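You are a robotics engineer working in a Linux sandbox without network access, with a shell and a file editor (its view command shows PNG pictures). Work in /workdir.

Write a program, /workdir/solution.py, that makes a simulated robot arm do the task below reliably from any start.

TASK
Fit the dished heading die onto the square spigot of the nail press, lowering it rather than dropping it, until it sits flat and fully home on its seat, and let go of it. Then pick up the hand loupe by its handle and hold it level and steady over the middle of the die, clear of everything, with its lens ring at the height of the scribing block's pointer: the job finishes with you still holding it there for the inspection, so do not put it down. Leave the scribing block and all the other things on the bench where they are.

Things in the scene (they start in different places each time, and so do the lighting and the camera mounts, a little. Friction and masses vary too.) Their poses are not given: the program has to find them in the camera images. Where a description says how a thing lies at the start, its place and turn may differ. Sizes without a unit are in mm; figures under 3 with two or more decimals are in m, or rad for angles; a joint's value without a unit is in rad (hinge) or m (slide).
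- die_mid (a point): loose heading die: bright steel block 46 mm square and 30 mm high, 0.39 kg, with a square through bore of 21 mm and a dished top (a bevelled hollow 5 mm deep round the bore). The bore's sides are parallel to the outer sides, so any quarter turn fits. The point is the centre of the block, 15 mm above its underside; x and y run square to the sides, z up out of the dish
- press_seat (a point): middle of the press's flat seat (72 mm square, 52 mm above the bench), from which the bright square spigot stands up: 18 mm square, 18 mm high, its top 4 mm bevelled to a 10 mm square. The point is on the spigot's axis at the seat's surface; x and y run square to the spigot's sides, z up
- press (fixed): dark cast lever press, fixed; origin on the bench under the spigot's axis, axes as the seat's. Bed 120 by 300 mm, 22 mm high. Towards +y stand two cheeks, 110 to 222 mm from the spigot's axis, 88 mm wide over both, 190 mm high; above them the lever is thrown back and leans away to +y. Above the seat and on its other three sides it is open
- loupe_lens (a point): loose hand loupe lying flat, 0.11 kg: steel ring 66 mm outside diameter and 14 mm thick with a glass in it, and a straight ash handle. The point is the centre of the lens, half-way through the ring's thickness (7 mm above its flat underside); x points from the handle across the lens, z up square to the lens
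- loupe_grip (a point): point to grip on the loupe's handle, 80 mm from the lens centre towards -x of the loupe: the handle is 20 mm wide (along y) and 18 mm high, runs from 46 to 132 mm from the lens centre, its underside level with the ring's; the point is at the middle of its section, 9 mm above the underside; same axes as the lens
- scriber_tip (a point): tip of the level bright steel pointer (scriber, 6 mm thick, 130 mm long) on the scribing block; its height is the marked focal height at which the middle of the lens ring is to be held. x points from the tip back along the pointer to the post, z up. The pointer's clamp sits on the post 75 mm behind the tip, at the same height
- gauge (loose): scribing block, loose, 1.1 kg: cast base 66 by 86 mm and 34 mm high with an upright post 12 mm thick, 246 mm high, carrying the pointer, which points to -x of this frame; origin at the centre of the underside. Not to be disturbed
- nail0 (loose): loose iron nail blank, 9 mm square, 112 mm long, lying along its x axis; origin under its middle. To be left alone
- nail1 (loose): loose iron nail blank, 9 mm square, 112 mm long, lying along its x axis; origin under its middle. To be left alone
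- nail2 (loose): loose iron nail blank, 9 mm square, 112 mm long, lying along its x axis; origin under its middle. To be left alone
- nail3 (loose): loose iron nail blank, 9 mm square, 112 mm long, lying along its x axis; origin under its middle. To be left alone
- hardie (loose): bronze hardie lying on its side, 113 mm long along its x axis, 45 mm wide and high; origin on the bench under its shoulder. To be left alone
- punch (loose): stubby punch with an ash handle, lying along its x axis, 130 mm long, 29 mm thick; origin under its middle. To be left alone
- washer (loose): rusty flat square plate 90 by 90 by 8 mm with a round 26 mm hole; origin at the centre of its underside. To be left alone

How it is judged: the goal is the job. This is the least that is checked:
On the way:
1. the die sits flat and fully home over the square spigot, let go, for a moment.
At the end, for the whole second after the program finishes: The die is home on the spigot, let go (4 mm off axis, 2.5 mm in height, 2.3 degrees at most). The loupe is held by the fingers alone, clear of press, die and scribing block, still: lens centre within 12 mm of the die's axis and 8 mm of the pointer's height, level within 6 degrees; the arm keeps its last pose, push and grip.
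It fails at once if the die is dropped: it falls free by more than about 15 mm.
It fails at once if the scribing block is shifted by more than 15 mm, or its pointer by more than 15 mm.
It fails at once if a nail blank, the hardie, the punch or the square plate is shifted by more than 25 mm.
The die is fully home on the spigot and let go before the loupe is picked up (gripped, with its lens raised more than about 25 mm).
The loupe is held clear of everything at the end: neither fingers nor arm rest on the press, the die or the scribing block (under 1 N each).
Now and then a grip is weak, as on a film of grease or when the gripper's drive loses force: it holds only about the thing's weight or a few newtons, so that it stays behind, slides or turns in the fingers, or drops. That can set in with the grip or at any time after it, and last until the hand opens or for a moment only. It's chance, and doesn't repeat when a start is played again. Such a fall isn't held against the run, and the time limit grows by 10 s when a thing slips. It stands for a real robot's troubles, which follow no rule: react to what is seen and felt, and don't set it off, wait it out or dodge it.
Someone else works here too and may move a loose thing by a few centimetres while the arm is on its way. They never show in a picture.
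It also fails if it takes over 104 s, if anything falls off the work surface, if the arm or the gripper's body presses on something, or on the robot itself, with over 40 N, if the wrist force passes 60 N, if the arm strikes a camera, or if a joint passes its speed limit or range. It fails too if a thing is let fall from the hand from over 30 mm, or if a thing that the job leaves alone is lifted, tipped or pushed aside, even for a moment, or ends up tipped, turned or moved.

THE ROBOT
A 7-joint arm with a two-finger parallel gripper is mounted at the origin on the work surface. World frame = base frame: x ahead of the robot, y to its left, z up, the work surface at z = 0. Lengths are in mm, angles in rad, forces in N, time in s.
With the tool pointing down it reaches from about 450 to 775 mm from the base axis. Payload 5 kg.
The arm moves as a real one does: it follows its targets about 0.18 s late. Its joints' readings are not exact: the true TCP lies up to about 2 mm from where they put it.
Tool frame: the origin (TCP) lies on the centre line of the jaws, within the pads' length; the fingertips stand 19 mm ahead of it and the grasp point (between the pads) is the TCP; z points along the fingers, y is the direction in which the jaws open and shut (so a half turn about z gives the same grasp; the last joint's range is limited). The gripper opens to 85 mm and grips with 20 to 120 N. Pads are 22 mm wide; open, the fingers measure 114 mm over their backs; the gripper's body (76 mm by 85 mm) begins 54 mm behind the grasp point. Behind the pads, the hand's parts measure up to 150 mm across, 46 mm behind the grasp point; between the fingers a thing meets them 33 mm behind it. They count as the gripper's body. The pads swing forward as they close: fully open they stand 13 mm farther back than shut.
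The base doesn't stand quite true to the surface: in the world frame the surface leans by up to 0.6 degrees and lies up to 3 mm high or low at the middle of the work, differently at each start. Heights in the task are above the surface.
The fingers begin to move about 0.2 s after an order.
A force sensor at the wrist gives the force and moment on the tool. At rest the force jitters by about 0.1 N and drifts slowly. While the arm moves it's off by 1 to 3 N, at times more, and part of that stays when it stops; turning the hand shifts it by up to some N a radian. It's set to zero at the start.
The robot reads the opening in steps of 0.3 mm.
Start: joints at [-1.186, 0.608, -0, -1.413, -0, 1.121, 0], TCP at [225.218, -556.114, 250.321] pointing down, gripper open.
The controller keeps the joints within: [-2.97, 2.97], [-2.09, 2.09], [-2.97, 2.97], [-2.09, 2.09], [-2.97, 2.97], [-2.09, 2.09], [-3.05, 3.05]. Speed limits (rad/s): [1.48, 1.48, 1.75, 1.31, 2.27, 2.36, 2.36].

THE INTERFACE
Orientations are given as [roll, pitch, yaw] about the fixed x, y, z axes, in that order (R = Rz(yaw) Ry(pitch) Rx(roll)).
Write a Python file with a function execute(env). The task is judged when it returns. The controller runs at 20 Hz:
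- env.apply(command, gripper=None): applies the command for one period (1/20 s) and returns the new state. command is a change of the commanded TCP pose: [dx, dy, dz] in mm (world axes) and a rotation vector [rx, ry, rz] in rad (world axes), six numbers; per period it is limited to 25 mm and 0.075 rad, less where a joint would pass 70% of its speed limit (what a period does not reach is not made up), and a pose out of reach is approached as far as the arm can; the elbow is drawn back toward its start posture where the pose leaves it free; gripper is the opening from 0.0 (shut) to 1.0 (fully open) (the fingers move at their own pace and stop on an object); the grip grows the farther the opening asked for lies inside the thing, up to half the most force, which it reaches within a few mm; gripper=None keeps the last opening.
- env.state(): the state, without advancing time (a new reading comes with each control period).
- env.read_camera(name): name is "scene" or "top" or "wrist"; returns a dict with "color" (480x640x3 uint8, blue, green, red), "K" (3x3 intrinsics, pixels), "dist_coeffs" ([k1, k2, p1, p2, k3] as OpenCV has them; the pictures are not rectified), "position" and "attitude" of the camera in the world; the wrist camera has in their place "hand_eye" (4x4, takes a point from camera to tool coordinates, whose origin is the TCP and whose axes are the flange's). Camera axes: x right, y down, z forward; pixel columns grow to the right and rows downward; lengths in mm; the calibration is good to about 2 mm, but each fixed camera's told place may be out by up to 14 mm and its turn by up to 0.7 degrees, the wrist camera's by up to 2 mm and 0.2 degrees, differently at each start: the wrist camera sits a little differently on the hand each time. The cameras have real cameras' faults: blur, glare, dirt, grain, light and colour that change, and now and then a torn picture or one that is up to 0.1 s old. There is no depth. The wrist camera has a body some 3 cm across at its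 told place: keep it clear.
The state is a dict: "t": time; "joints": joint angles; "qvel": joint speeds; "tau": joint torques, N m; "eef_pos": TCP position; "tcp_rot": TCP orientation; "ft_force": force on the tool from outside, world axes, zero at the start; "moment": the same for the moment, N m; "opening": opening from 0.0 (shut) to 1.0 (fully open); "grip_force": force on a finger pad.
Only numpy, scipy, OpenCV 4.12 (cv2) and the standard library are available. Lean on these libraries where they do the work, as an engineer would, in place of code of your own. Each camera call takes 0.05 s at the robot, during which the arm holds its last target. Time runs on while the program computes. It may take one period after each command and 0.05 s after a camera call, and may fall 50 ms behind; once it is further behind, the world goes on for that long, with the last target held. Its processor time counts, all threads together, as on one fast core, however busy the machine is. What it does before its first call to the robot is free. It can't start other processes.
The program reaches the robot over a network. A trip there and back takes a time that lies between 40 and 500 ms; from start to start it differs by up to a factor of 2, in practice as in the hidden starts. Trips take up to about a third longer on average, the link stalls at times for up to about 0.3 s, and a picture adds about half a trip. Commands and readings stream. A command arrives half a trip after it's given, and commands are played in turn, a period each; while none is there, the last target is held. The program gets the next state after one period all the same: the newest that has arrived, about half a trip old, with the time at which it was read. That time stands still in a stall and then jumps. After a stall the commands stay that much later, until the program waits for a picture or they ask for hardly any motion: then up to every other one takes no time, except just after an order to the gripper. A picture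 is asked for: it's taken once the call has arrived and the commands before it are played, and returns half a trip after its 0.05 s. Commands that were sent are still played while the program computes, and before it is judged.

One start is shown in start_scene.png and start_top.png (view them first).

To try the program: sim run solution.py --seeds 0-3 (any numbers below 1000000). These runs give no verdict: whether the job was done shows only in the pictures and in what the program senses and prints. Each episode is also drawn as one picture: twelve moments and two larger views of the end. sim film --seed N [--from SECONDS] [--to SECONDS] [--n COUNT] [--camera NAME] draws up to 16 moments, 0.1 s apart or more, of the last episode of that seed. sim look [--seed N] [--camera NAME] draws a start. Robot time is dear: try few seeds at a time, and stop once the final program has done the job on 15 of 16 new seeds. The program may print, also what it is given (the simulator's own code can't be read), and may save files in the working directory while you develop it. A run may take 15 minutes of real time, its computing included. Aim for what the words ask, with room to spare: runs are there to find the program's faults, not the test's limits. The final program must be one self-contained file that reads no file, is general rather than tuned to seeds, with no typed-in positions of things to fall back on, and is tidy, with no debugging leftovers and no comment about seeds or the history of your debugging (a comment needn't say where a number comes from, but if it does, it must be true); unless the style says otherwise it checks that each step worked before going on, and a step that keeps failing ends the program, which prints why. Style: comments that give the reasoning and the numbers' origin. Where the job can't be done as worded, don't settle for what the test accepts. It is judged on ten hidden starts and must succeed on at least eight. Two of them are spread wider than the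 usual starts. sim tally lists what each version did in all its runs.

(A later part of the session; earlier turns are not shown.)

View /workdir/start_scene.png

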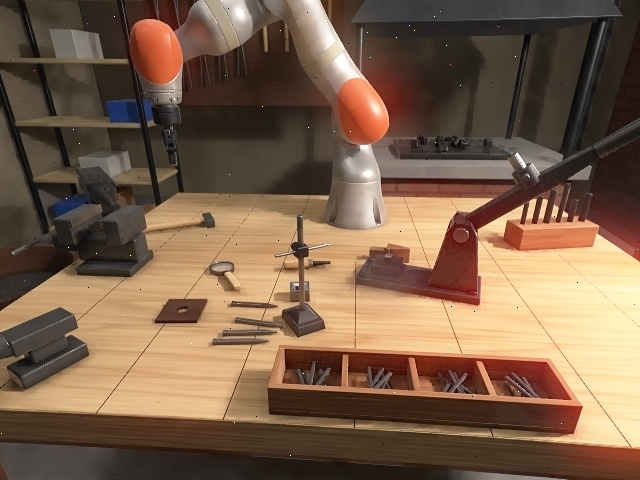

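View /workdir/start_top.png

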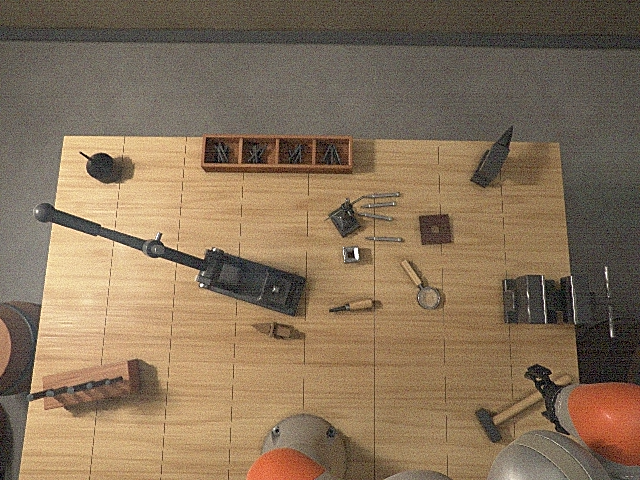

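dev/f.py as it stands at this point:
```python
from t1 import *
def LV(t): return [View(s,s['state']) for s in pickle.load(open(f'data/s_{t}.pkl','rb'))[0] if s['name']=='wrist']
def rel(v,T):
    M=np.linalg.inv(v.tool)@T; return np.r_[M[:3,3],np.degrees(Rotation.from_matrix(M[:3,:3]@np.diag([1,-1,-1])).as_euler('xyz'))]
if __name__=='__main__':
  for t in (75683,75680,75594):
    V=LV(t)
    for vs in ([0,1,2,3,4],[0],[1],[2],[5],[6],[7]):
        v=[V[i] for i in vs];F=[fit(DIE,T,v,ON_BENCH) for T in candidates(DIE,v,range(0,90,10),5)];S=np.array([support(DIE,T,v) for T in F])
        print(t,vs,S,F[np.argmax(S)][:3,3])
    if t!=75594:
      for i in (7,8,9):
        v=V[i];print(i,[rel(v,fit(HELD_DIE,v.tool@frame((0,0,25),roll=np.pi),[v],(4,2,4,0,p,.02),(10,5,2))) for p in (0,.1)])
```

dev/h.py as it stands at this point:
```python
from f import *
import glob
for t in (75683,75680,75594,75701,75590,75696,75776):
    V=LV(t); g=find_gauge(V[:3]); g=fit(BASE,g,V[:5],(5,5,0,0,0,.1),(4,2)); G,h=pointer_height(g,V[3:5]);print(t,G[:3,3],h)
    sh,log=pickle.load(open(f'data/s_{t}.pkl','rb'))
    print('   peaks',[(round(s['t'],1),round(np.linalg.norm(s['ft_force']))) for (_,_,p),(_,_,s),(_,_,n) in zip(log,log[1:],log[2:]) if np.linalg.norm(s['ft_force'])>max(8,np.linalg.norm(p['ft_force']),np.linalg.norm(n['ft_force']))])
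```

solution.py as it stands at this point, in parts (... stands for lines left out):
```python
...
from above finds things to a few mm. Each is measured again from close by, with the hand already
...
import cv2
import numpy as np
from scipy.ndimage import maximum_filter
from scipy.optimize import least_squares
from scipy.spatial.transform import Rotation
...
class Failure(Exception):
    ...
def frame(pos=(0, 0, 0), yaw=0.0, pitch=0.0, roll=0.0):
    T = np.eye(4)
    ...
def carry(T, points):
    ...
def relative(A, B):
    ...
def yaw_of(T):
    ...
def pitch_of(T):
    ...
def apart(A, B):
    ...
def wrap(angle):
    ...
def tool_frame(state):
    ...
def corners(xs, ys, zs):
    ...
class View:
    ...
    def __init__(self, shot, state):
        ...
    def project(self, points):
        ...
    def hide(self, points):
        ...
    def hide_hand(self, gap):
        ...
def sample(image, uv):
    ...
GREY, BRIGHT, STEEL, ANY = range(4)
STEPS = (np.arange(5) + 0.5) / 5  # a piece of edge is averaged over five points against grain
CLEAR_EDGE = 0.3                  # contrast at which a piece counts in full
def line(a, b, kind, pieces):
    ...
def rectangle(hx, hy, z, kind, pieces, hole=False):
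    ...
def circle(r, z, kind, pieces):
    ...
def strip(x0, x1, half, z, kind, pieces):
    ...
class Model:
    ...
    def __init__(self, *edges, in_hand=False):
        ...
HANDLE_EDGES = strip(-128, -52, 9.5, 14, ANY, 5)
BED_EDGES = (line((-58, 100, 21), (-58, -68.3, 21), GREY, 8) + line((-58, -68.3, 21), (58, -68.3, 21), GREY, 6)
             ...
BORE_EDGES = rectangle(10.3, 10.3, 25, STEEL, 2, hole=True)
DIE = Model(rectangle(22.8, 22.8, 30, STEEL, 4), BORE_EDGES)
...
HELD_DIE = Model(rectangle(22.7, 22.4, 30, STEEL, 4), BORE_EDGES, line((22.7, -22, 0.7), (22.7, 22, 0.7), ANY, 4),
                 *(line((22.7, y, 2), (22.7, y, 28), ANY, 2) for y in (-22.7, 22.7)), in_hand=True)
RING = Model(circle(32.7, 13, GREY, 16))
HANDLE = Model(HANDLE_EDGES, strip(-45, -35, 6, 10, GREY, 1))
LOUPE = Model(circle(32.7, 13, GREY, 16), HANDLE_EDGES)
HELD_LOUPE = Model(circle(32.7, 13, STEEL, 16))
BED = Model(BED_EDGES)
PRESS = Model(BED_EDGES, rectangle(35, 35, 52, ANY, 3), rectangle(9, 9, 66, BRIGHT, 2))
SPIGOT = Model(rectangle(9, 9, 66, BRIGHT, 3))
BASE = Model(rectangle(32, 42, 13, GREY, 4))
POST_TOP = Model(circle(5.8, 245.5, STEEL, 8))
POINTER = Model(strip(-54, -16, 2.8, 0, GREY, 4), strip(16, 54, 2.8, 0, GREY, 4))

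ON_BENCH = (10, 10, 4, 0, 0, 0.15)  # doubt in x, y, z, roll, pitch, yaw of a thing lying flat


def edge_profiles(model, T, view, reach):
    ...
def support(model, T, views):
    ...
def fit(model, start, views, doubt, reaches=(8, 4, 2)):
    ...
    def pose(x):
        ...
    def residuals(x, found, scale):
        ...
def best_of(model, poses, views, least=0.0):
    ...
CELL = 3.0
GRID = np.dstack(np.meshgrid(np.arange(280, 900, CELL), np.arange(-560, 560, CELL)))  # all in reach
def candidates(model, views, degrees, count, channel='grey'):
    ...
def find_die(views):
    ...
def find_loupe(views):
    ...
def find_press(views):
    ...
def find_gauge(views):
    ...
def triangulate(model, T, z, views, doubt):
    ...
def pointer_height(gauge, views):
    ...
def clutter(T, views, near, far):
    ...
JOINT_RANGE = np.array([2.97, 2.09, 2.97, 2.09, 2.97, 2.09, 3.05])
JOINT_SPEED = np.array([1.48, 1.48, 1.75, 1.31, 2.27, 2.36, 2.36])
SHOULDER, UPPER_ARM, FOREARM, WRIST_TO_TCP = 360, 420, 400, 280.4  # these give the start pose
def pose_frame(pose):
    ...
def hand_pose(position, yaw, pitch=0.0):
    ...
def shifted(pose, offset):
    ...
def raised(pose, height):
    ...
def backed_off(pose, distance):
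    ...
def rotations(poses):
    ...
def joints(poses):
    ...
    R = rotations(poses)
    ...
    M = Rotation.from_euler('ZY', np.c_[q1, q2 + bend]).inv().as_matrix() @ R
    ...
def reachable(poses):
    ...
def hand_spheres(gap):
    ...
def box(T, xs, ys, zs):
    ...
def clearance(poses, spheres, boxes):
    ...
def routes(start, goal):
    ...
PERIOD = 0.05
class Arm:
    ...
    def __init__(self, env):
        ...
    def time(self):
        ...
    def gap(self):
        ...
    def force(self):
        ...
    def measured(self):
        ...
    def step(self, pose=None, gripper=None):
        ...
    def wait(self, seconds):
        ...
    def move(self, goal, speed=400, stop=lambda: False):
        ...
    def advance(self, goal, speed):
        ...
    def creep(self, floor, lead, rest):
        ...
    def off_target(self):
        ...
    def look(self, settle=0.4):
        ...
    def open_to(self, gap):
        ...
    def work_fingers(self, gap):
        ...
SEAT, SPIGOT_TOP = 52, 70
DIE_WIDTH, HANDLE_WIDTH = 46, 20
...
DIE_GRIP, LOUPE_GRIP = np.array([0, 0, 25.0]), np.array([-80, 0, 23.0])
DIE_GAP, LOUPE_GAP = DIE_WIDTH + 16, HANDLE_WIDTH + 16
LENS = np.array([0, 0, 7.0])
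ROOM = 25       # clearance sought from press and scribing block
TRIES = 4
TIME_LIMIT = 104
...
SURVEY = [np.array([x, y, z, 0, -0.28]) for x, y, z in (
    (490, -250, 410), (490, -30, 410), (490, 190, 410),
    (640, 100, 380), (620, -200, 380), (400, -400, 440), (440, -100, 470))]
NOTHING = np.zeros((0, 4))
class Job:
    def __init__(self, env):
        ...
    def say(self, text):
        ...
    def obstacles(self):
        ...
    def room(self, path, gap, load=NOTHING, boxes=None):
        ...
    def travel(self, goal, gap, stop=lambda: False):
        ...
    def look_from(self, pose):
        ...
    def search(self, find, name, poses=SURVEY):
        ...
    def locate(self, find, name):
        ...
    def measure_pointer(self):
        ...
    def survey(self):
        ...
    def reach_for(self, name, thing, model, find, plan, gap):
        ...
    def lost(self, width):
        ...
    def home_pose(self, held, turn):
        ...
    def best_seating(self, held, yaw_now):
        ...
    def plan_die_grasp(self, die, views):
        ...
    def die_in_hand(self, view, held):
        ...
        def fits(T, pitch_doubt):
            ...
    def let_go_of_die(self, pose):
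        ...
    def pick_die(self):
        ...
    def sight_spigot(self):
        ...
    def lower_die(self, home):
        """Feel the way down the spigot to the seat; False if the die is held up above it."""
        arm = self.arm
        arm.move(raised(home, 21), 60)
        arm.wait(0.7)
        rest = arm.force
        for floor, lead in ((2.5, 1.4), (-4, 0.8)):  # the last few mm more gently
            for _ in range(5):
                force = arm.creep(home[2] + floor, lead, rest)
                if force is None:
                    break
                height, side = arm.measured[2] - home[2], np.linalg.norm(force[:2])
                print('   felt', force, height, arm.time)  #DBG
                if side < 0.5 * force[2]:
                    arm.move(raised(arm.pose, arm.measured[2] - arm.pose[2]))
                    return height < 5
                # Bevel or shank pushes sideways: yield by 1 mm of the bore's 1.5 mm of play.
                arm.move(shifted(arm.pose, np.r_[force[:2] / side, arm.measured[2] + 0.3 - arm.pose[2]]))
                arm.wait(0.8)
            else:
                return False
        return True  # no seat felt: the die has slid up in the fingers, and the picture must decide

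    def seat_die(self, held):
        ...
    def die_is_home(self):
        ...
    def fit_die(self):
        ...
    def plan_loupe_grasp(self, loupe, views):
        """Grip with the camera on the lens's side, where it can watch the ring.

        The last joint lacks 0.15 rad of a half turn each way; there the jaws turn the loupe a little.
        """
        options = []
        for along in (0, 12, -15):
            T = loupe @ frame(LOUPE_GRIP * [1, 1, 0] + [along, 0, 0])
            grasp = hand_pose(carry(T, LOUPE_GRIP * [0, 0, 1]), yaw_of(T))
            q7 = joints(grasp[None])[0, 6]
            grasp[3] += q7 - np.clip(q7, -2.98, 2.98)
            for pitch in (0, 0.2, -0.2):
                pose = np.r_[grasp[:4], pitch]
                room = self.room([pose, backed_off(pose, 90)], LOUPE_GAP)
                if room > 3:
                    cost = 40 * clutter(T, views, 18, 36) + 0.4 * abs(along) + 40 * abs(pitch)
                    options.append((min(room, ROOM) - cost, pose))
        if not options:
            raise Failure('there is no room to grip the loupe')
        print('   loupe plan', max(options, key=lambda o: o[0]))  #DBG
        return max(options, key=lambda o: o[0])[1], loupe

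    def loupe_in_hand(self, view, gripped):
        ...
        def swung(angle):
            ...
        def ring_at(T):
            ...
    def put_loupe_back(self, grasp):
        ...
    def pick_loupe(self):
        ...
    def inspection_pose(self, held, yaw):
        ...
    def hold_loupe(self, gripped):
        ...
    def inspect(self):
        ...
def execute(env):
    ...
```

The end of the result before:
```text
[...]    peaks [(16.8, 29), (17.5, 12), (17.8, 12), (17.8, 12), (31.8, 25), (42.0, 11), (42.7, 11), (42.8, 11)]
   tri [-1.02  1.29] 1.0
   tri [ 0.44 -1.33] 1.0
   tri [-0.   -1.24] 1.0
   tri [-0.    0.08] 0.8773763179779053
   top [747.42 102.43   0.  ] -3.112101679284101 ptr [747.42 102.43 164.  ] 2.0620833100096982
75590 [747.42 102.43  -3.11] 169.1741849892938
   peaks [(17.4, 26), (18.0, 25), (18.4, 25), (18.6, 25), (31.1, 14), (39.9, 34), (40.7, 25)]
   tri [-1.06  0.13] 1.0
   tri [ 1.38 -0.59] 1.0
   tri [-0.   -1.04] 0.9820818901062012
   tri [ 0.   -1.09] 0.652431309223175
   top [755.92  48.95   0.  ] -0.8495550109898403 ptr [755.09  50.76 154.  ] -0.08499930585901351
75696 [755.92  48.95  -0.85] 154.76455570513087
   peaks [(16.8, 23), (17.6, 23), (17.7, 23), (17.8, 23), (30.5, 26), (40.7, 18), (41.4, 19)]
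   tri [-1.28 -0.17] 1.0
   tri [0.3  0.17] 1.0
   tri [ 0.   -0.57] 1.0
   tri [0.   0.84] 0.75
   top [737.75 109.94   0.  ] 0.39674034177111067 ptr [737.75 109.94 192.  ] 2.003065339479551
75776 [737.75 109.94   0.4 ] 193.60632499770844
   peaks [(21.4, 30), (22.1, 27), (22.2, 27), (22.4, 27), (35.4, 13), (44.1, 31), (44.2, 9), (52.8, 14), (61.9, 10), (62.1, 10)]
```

```bash
cd /workdir; sed -i 's/((2.5, 1.4), (-4, 0.8))/((2.5, 1.3), (-4, 0.7))/' solution.py; cat > dev/sc.py <<'E'
from f import *
import io,contextlib
class SV(View):
    def hide_hand(self,g): pass
def scene(t):
    s=[s for s in pickle.load(open(f'data/s_{t}.pkl','rb'))[0] if s['name']=='scene'][-1]
    s=dict(s);a=s['attitude'];s['hand_eye']=frame(s['position'],a[2],a[1],a[0])
    return s,SV(s,dict(eef_pos=[0,0,0],tcp_rot=[0,0,0],opening=0))
ims=[]
for t in sys.argv[1:]:
    V=LV(t)
    with contextlib.redirect_stdout(io.StringIO()):
        g=find_gauge(V[:3]); g=fit(BASE,g,V[:5],(5,5,0,0,0,.1),(4,2)); G,h=pointer_height(g,V[3:5])
    s,v=scene(t)
    # whole-gauge template: base outline, post sides, post top; 2D shift only
    M=Model(rectangle(32,42,13,STEEL,4),circle(5.8,245.5,STEEL,8))
    P=Model(line((0,6,40),(0,6,244),ANY,8),line((0,-6,40),(0,-6,244),ANY,8),line((-6,-5,246),(-6,5,246),ANY,1))
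    best=max(((support(BASE,frame((0,y,z))@G,[v])+support(P,frame(G[:3,3]+[0,y,z]),[v]),y,z) for y in np.arange(-26,27,1.) for z in np.arange(-26,27,1.)))
    G2=frame((0,best[1],best[2]))@G
    im=cv2.undistort(s['color'],s['K'],s['dist_coeffs']);c=v.project(carry(G2,[0,0,135]));k=4.5;o=(480,800)
    im=cv2.warpAffine(im,np.array([[k,0,240-k*c[0]],[0,k,400-k*c[1]]]),o,flags=cv2.INTER_CUBIC)
    pts=np.vstack([M.points.reshape(-1,3)[::3],[[x,0,h] for x in range(-50,51,10)]])
    for p in (v.project(carry(G2,pts))-c)*k+[240,400]: cv2.circle(im,tuple(np.rint(p).astype(int)),1,(0,0,255),-1)
    for dz in(-8,8): cv2.circle(im,tuple(np.rint((v.project(carry(G2,[0,0,h+dz]))-c)*k+[240,400]).astype(int)),2,(0,255,0),-1)
    cv2.putText(im,'%s h=%.1f'%(t,h),(5,20),0,.6,(0,255,255),2);ims.append(im)
cv2.imwrite('z.png',mont(ims,4))
E
python3 dev/sc.py 75683 75680 75594 75701 75590 75696 75776
```

View /workdir/z.png

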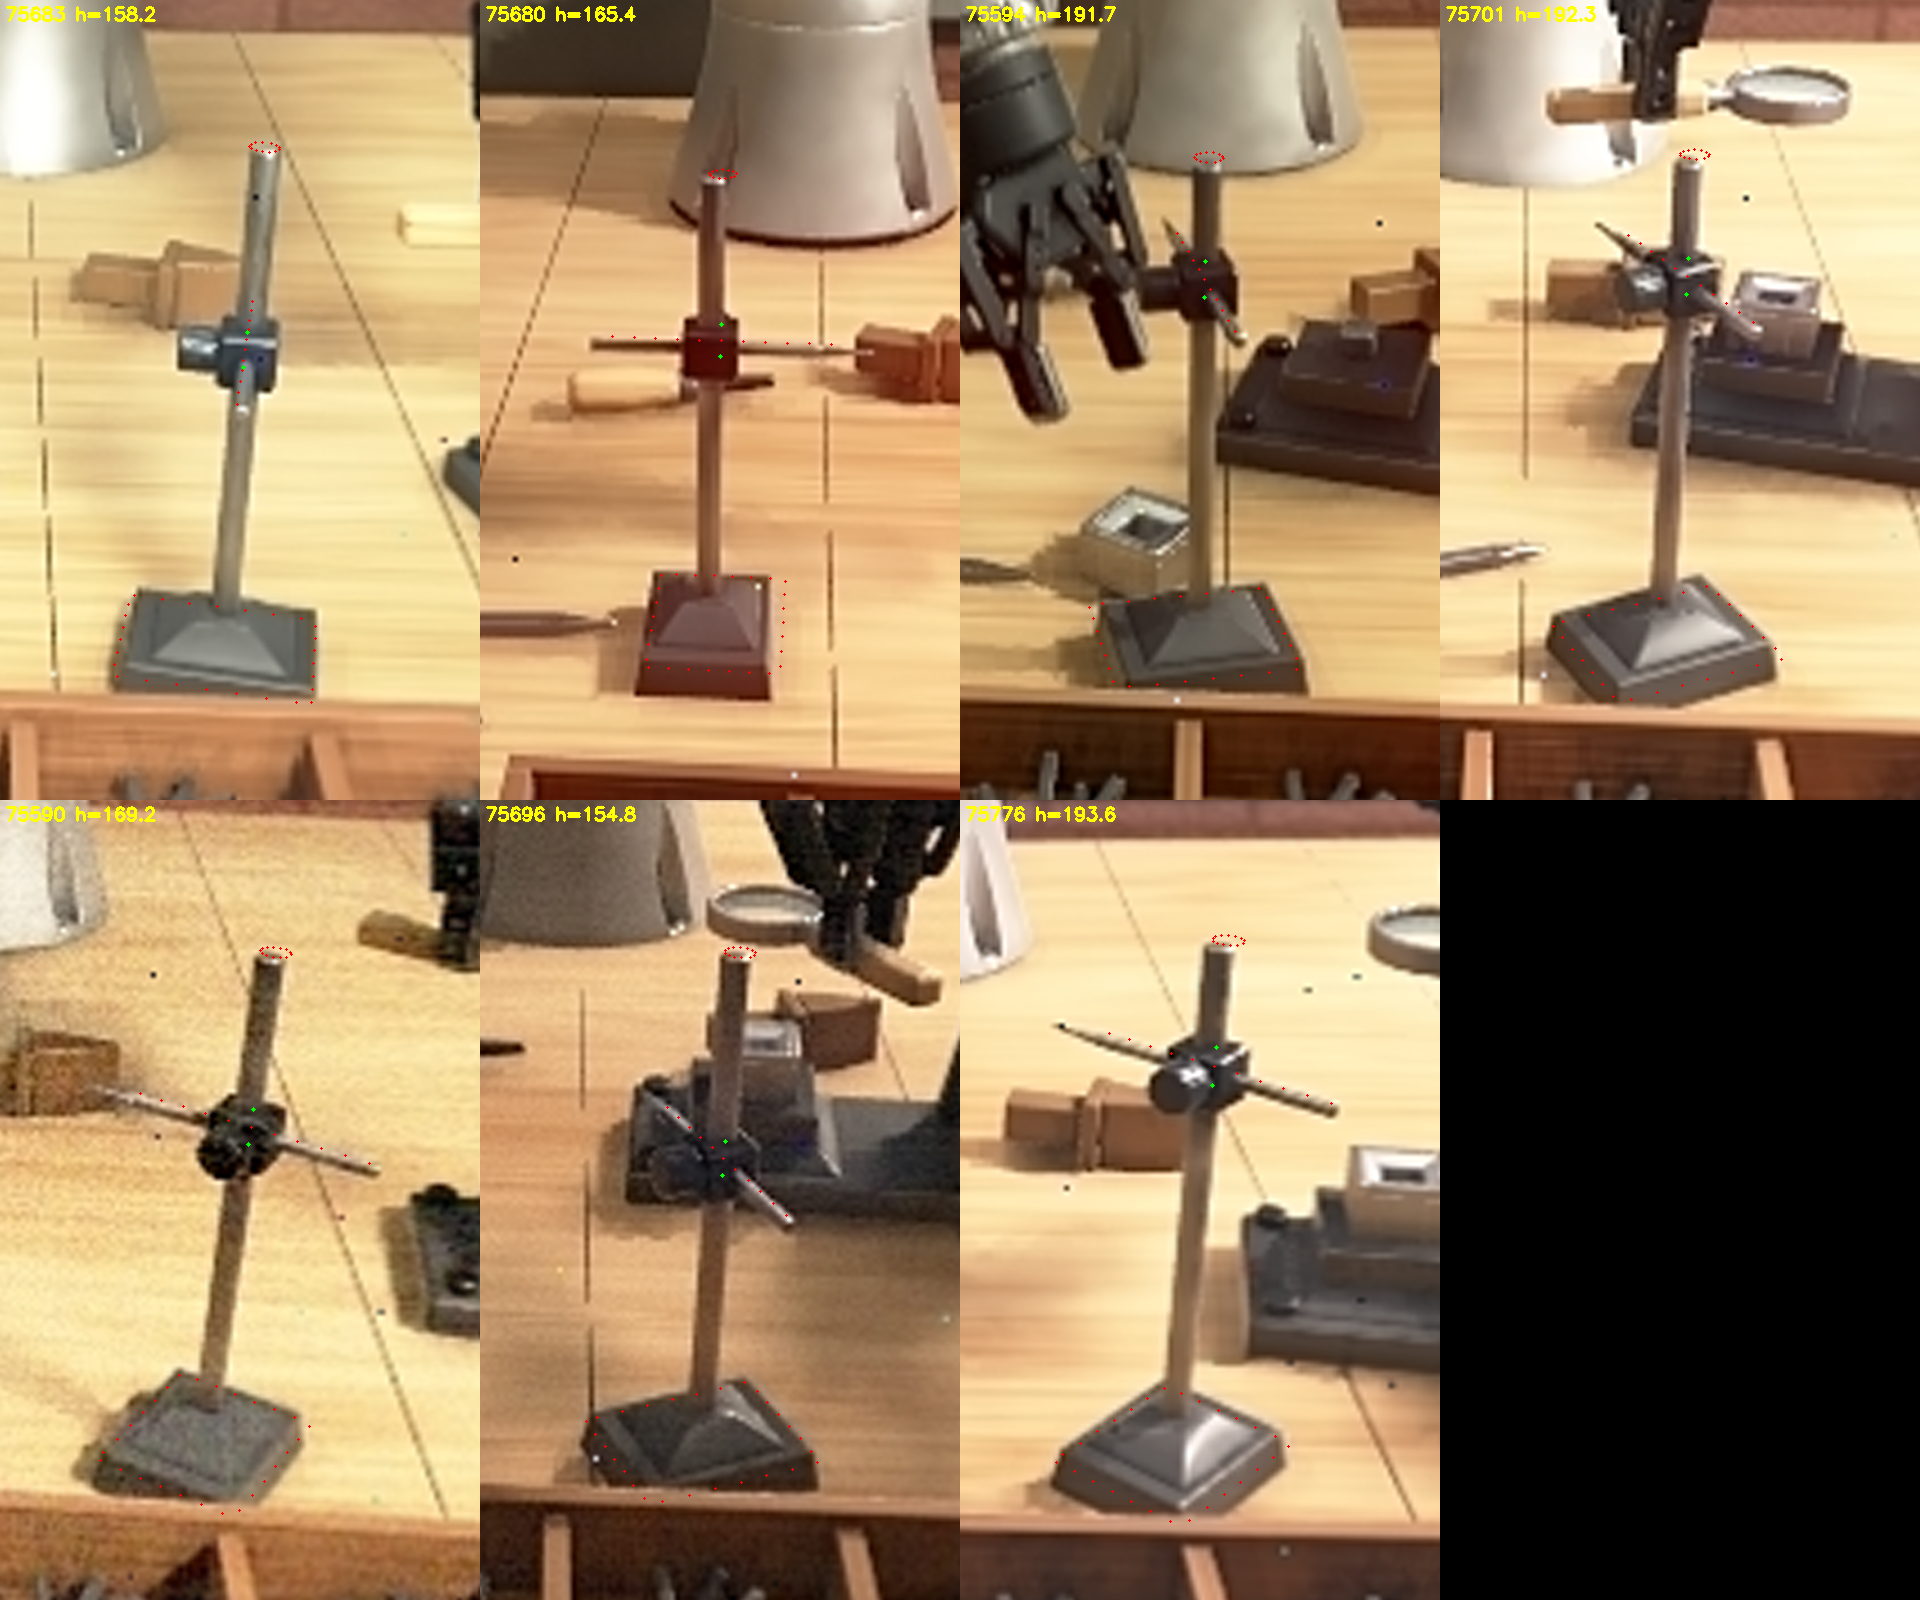

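```bash
cd /workdir; sed -i 's/rectangle(32, 42, 13, GREY, 4)/rectangle(30.5, 40.5, 19, GREY, 4)/' solution.py; python3 dev/h.py | grep ^7; cat solution.py dev/rec.py > dev/try.py; sim run dev/try.py --seeds 2,8,9,10 > run.log; grep -v -e travel -e 'loupe plan' -e ' tri ' -e raw run.log | sed 's/np.float64//g; s/\(\.[0-9][0-9]\)[0-9]*/\1/g'
```

```text
75683 [750.84  77.55  -3.05] 158.17798817546395
75680 [675.74 -57.95  -4.52] 165.79348165353832
75594 [746.22 -13.85  -4.  ] 192.4461596318703
75701 [736.59  66.97  -2.46] 192.27291625136442
75590 [747.28 102.44  -3.12] 169.19130288498195
75696 [756.1   48.96  -0.77] 154.67836822251337
75776 [737.97 110.16   0.38] 193.18668673184442
seed 2: ran (73.79 s, 1.15 s of it while the program computed)
  peaks (forces smoothed over 0.04 s; joint_speed as a share of its limit): {'wrist_N': 23.22, 'joint_speed': 0.43}; upsets: ['die was moved 19 mm at 13.7 s']
  printed:
       top [745.87 -14.27   0.  ] -4.16 ptr [745.41 -12.32 190.  ] -1.81
     10.8 s  all found; the pointer is 192.4 mm above the bench
       gauge [745.87 -14.27  -4.17   0.24   0.76]
       press [525.25  77.14   0.57  -0.25   0.88]
       die [652.97 -28.71  -2.27   1.01   1.  ]
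       loupe [ 402.76 -272.1    -9.4    -2.71    0.97]
       die plan ((10.27), array([652.97, -28.71,  22.73,  -2.14,   0.42])) ((23.64), (0.01)) [(0.02), (0.11)]
       press [520.98  74.     0.77] 0.90 spigot [521.49  74.14   0.77] 0.89
       die plan ((13.92), array([652.97, -28.71,  22.73,  -2.14,   0.42])) ((23.64), (0.01)) [(0.02), (0.11)]
       die plan ((-20.17), array([666.86, -39.06,  24.43,  -2.13,   0.42])) ((12.68), (0.61)) [(0.61), (0.96)]
       far [666.86 -39.06  -0.57] near [667.55 -38.27  -1.37] 0.91
       held die [10.63  0.45 22.55]
       held die [10.69  0.49 22.6 ]
       held die [10.81  0.58 22.44]
       felt [-0.84 -0.22  6.06] -0.91 37.50
       seated [ 0.08  0.4  -0.72] 0.96
     40.6 s  the die is home and let go
       far [ 402.08 -273.57   -4.82] near [ 402.36 -273.27   -4.88] 0.97
       flat [79.99  0.45 23.54] 1.0
       held loupe [78.7   0.52 37.59] 0.17 1.0 19.81 3.12
     49.1 s  the loupe did not come up firmly
       far [ 402.1  -272.69   -4.77] near [ 402.19 -272.75   -5.16] 0.98
       flat [80.1   0.45 23.38] 1.0
       held loupe [78.97  0.65 30.44] 0.08 1.0 18.20 64.19
     58.3 s  the loupe did not come up firmly
       far [ 402.24 -272.26   -4.75] near [ 402.35 -272.27   -5.27] 0.98
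       flat [79.98  0.2  23.48] 1.0
       held loupe [80.07  0.15 23.05] -0.00 1.0 18.47 58.59
       held loupe [80.02  0.2  23.1 ] -0.00 0.95 18.47 58.61
       held loupe [80.03  0.19 23.1 ] -0.00 0.95 18.47 58.60
     71.9 s  the loupe is held level and steady over the die
    tag 75594 pictures 27
seed 8: ran (55.55 s, 1.04 s of it while the program computed)
  peaks (forces smoothed over 0.04 s; joint_speed as a share of its limit): {'wrist_N': 15.37, 'joint_speed': 0.56}; upsets: ['die was moved 16 mm at 16.2 s']
  printed:
       top [731.64 -51.79   0.  ] -3.18 ptr [731.64 -51.79 162.  ] -0.97
     10.3 s  all found; the pointer is 164.2 mm above the bench
       gauge [731.64 -51.79  -3.19   3.07   0.84]
       press [462.95 162.87  -1.66   0.16   0.94]
       die [ 610.4  -148.59   -5.28    0.52    0.98]
       loupe [ 445.75 -270.79   -4.42   -0.52    0.93]
       die plan ((21.62), array([ 610.4 , -148.59,   19.72,   -1.05,    0.  ])) ((52.59), (0.03)) [(0.03), (0.07)]
       press [461.84 158.09  -0.75] 0.96 spigot [462.09 158.16  -0.75] 1.0
       die plan ((23.00), array([ 610.4 , -148.59,   19.72,   -1.05,    0.  ])) ((52.59), (0.03)) [(0.03), (0.07)]
       die plan ((24.99), array([ 622.1 , -138.01,   24.45,   -1.05,    0.  ])) ((40.70), (0.0)) [(0.0), (0.07)]
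       far [ 622.1  -138.01   -0.55] near [ 621.81 -137.28   -1.69] 1.0
       held die [ 0.31 -0.6  24.49]
       held die [ 0.6  -0.56 24.21]
       held die [ 0.83 -0.57 23.67]
       felt [-0.5   0.19  5.62] 1.22 35.5
       seated [-0.02  0.33  1.27] 1.0
     38.1 s  the die is home and let go
       far [ 447.48 -275.27   -1.06] near [ 447.64 -275.2    -1.1 ] 0.97
       flat [80.1  -0.62 24.16] 1.0
       held loupe [80.   -0.78 24.63] 0.00 1.0 18.47 58.59
       held loupe [80.31 -0.48 23.58] -0.00 1.0 18.47 58.60
       held loupe [80.3  -0.48 23.6 ] -0.00 1.0 18.47 58.60
     53.8 s  the loupe is held level and steady over the die
    tag 75638 pictures 19
seed 9: ran (57.38 s, 1.25 s of it while the program computed)
  peaks (forces smoothed over 0.04 s; joint_speed as a share of its limit): {'wrist_N': 15.41, 'joint_speed': 0.44}; upsets: ['die was moved 22 mm at 14.0 s']
  printed:
       top [680.34 107.06   0.  ] -4.46 ptr [681.43 105.39 160.  ] 0.55
      9.9 s  all found; the pointer is 165.0 mm above the bench
       gauge [680.34 107.06  -4.46   0.57   0.77]
       press [496.93 204.64  -1.09   0.15   0.93]
       die [593.03  42.57  -4.99   0.58   0.95]
       loupe [ 507.09 -379.33    0.9     2.78    0.98]
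       die plan ((11.14), array([593.03,  42.57,  20.01,  -0.99,   0.42])) ((23.24), (0.04)) [(0.04), (0.05)]
       press [491.78 200.25  -1.01] 0.86 spigot [492.45 200.34  -1.01] 0.75
       die plan ((13.78), array([593.03,  42.57,  20.01,  -2.56,   0.3 ])) ((27.63), (0.05)) [(0.04), (0.05)]
       die plan ((21.01), array([568.9 ,  30.97,  22.38,  -2.57,   0.15])) ((34.43), (0.0)) [(0.0), (0.17)]
       far [568.9   30.97  -2.62] near [569.16  30.85  -2.7 ] 0.94
       held die [ 3.91  0.89 24.26]
       held die [ 4.61  0.82 23.54]
       held die [ 3.81  0.83 24.38]
       felt [-1.06 -0.58  4.91] -0.74 36.24
       seated [ 0.17 -0.84  0.32] 0.99
     39.1 s  the die is home and let go
       far [ 506.04 -380.21   -0.21] near [ 506.07 -380.22   -0.48] 0.98
       flat [80.15  0.61 23.78] 1.0
       held loupe [80.1   0.53 23.78] -0.00 1.0 18.20 58.60
       held loupe [80.09  0.36 23.98] 0.00 0.99 18.20 58.61
       held loupe [80.11  0.37 23.94] 0.00 0.99 18.20 58.61
     55.6 s  the loupe is held level and steady over the die
    tag 75466 pictures 22
seed 10: ran (68.53 s, 1.16 s of it while the program computed)
  peaks (forces smoothed over 0.04 s; joint_speed as a share of its limit): {'wrist_N': 16.34, 'joint_speed': 0.52}
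  printed:
       top [727.48  20.11   0.  ] -1.54 ptr [727.48  20.11 160.  ] -2.78
     11.9 s  all found; the pointer is 158.8 mm above the bench
       gauge [727.48  20.11  -1.55   1.38   0.89]
       press [533.92 231.01   2.51  -0.22   0.97]
       die [613.03 -40.93  -3.56   0.4    0.98]
       loupe [ 627.2  -236.96   -2.24   -0.37    0.97]
       die plan ((21.01), array([613.03, -40.93,  21.44,  -1.17,   0.  ])) ((29.77), (0.04)) [(0.01), (0.04)]
       press [532.66 225.96   1.54] 0.92 spigot [531.61 225.88   1.54] 0.75
       die plan ((22.12), array([613.03, -40.93,  21.44,  -1.17,   0.  ])) ((29.77), (0.04)) [(0.01), (0.04)]
       die plan ((24.98), array([614.53, -45.5 ,  24.91,  -1.18,   0.  ])) ((31.54), (0.0)) [(0.0), (0.01)]
       far [614.53 -45.5   -0.09] near [614.33 -44.97  -0.85] 1.0
       held die [ 0.73 -1.07 23.74]
       held die [ 0.75 -1.05 33.29]
     27.1 s  the die did not come up firmly
       die plan ((23.54), array([614.33, -44.97,  24.15,  -1.18,   0.  ])) ((31.36), (0.03)) [(0.02), (0.04)]
       die plan ((24.99), array([615.8 , -44.55,  25.24,  -1.18,   0.  ])) ((29.99), (0.0)) [(0.0), (0.05)]
       far [615.8  -44.55   0.24] near [615.66 -44.41  -0.89] 1.0
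       held die [ 0.59 -1.1  24.23]
       held die [ 0.73 -1.07 24.12]
       held die [ 0.91 -1.03 23.89]
       felt [ 0.42 -0.93  5.97] 0.76 49.54
       seated [0.32 0.45 1.13] 1.0
     52.4 s  the die is home and let go
       far [ 629.65 -241.16   -2.16] near [ 629.54 -241.26   -2.33] 0.99
       flat [80.13 -1.32 24.16] 1.0
       held loupe [80.25 -1.18 24.  ] -0.00 1.0 18.47 58.55
       held loupe [80.31 -1.06 23.68] -0.00 1.0 18.47 58.56
       held loupe [80.39 -1.07 23.72] -0.00 1.0 18.47 58.56
     66.6 s  the loupe is held level and steady over the die
    tag 75622 pictures 23
4 run
```

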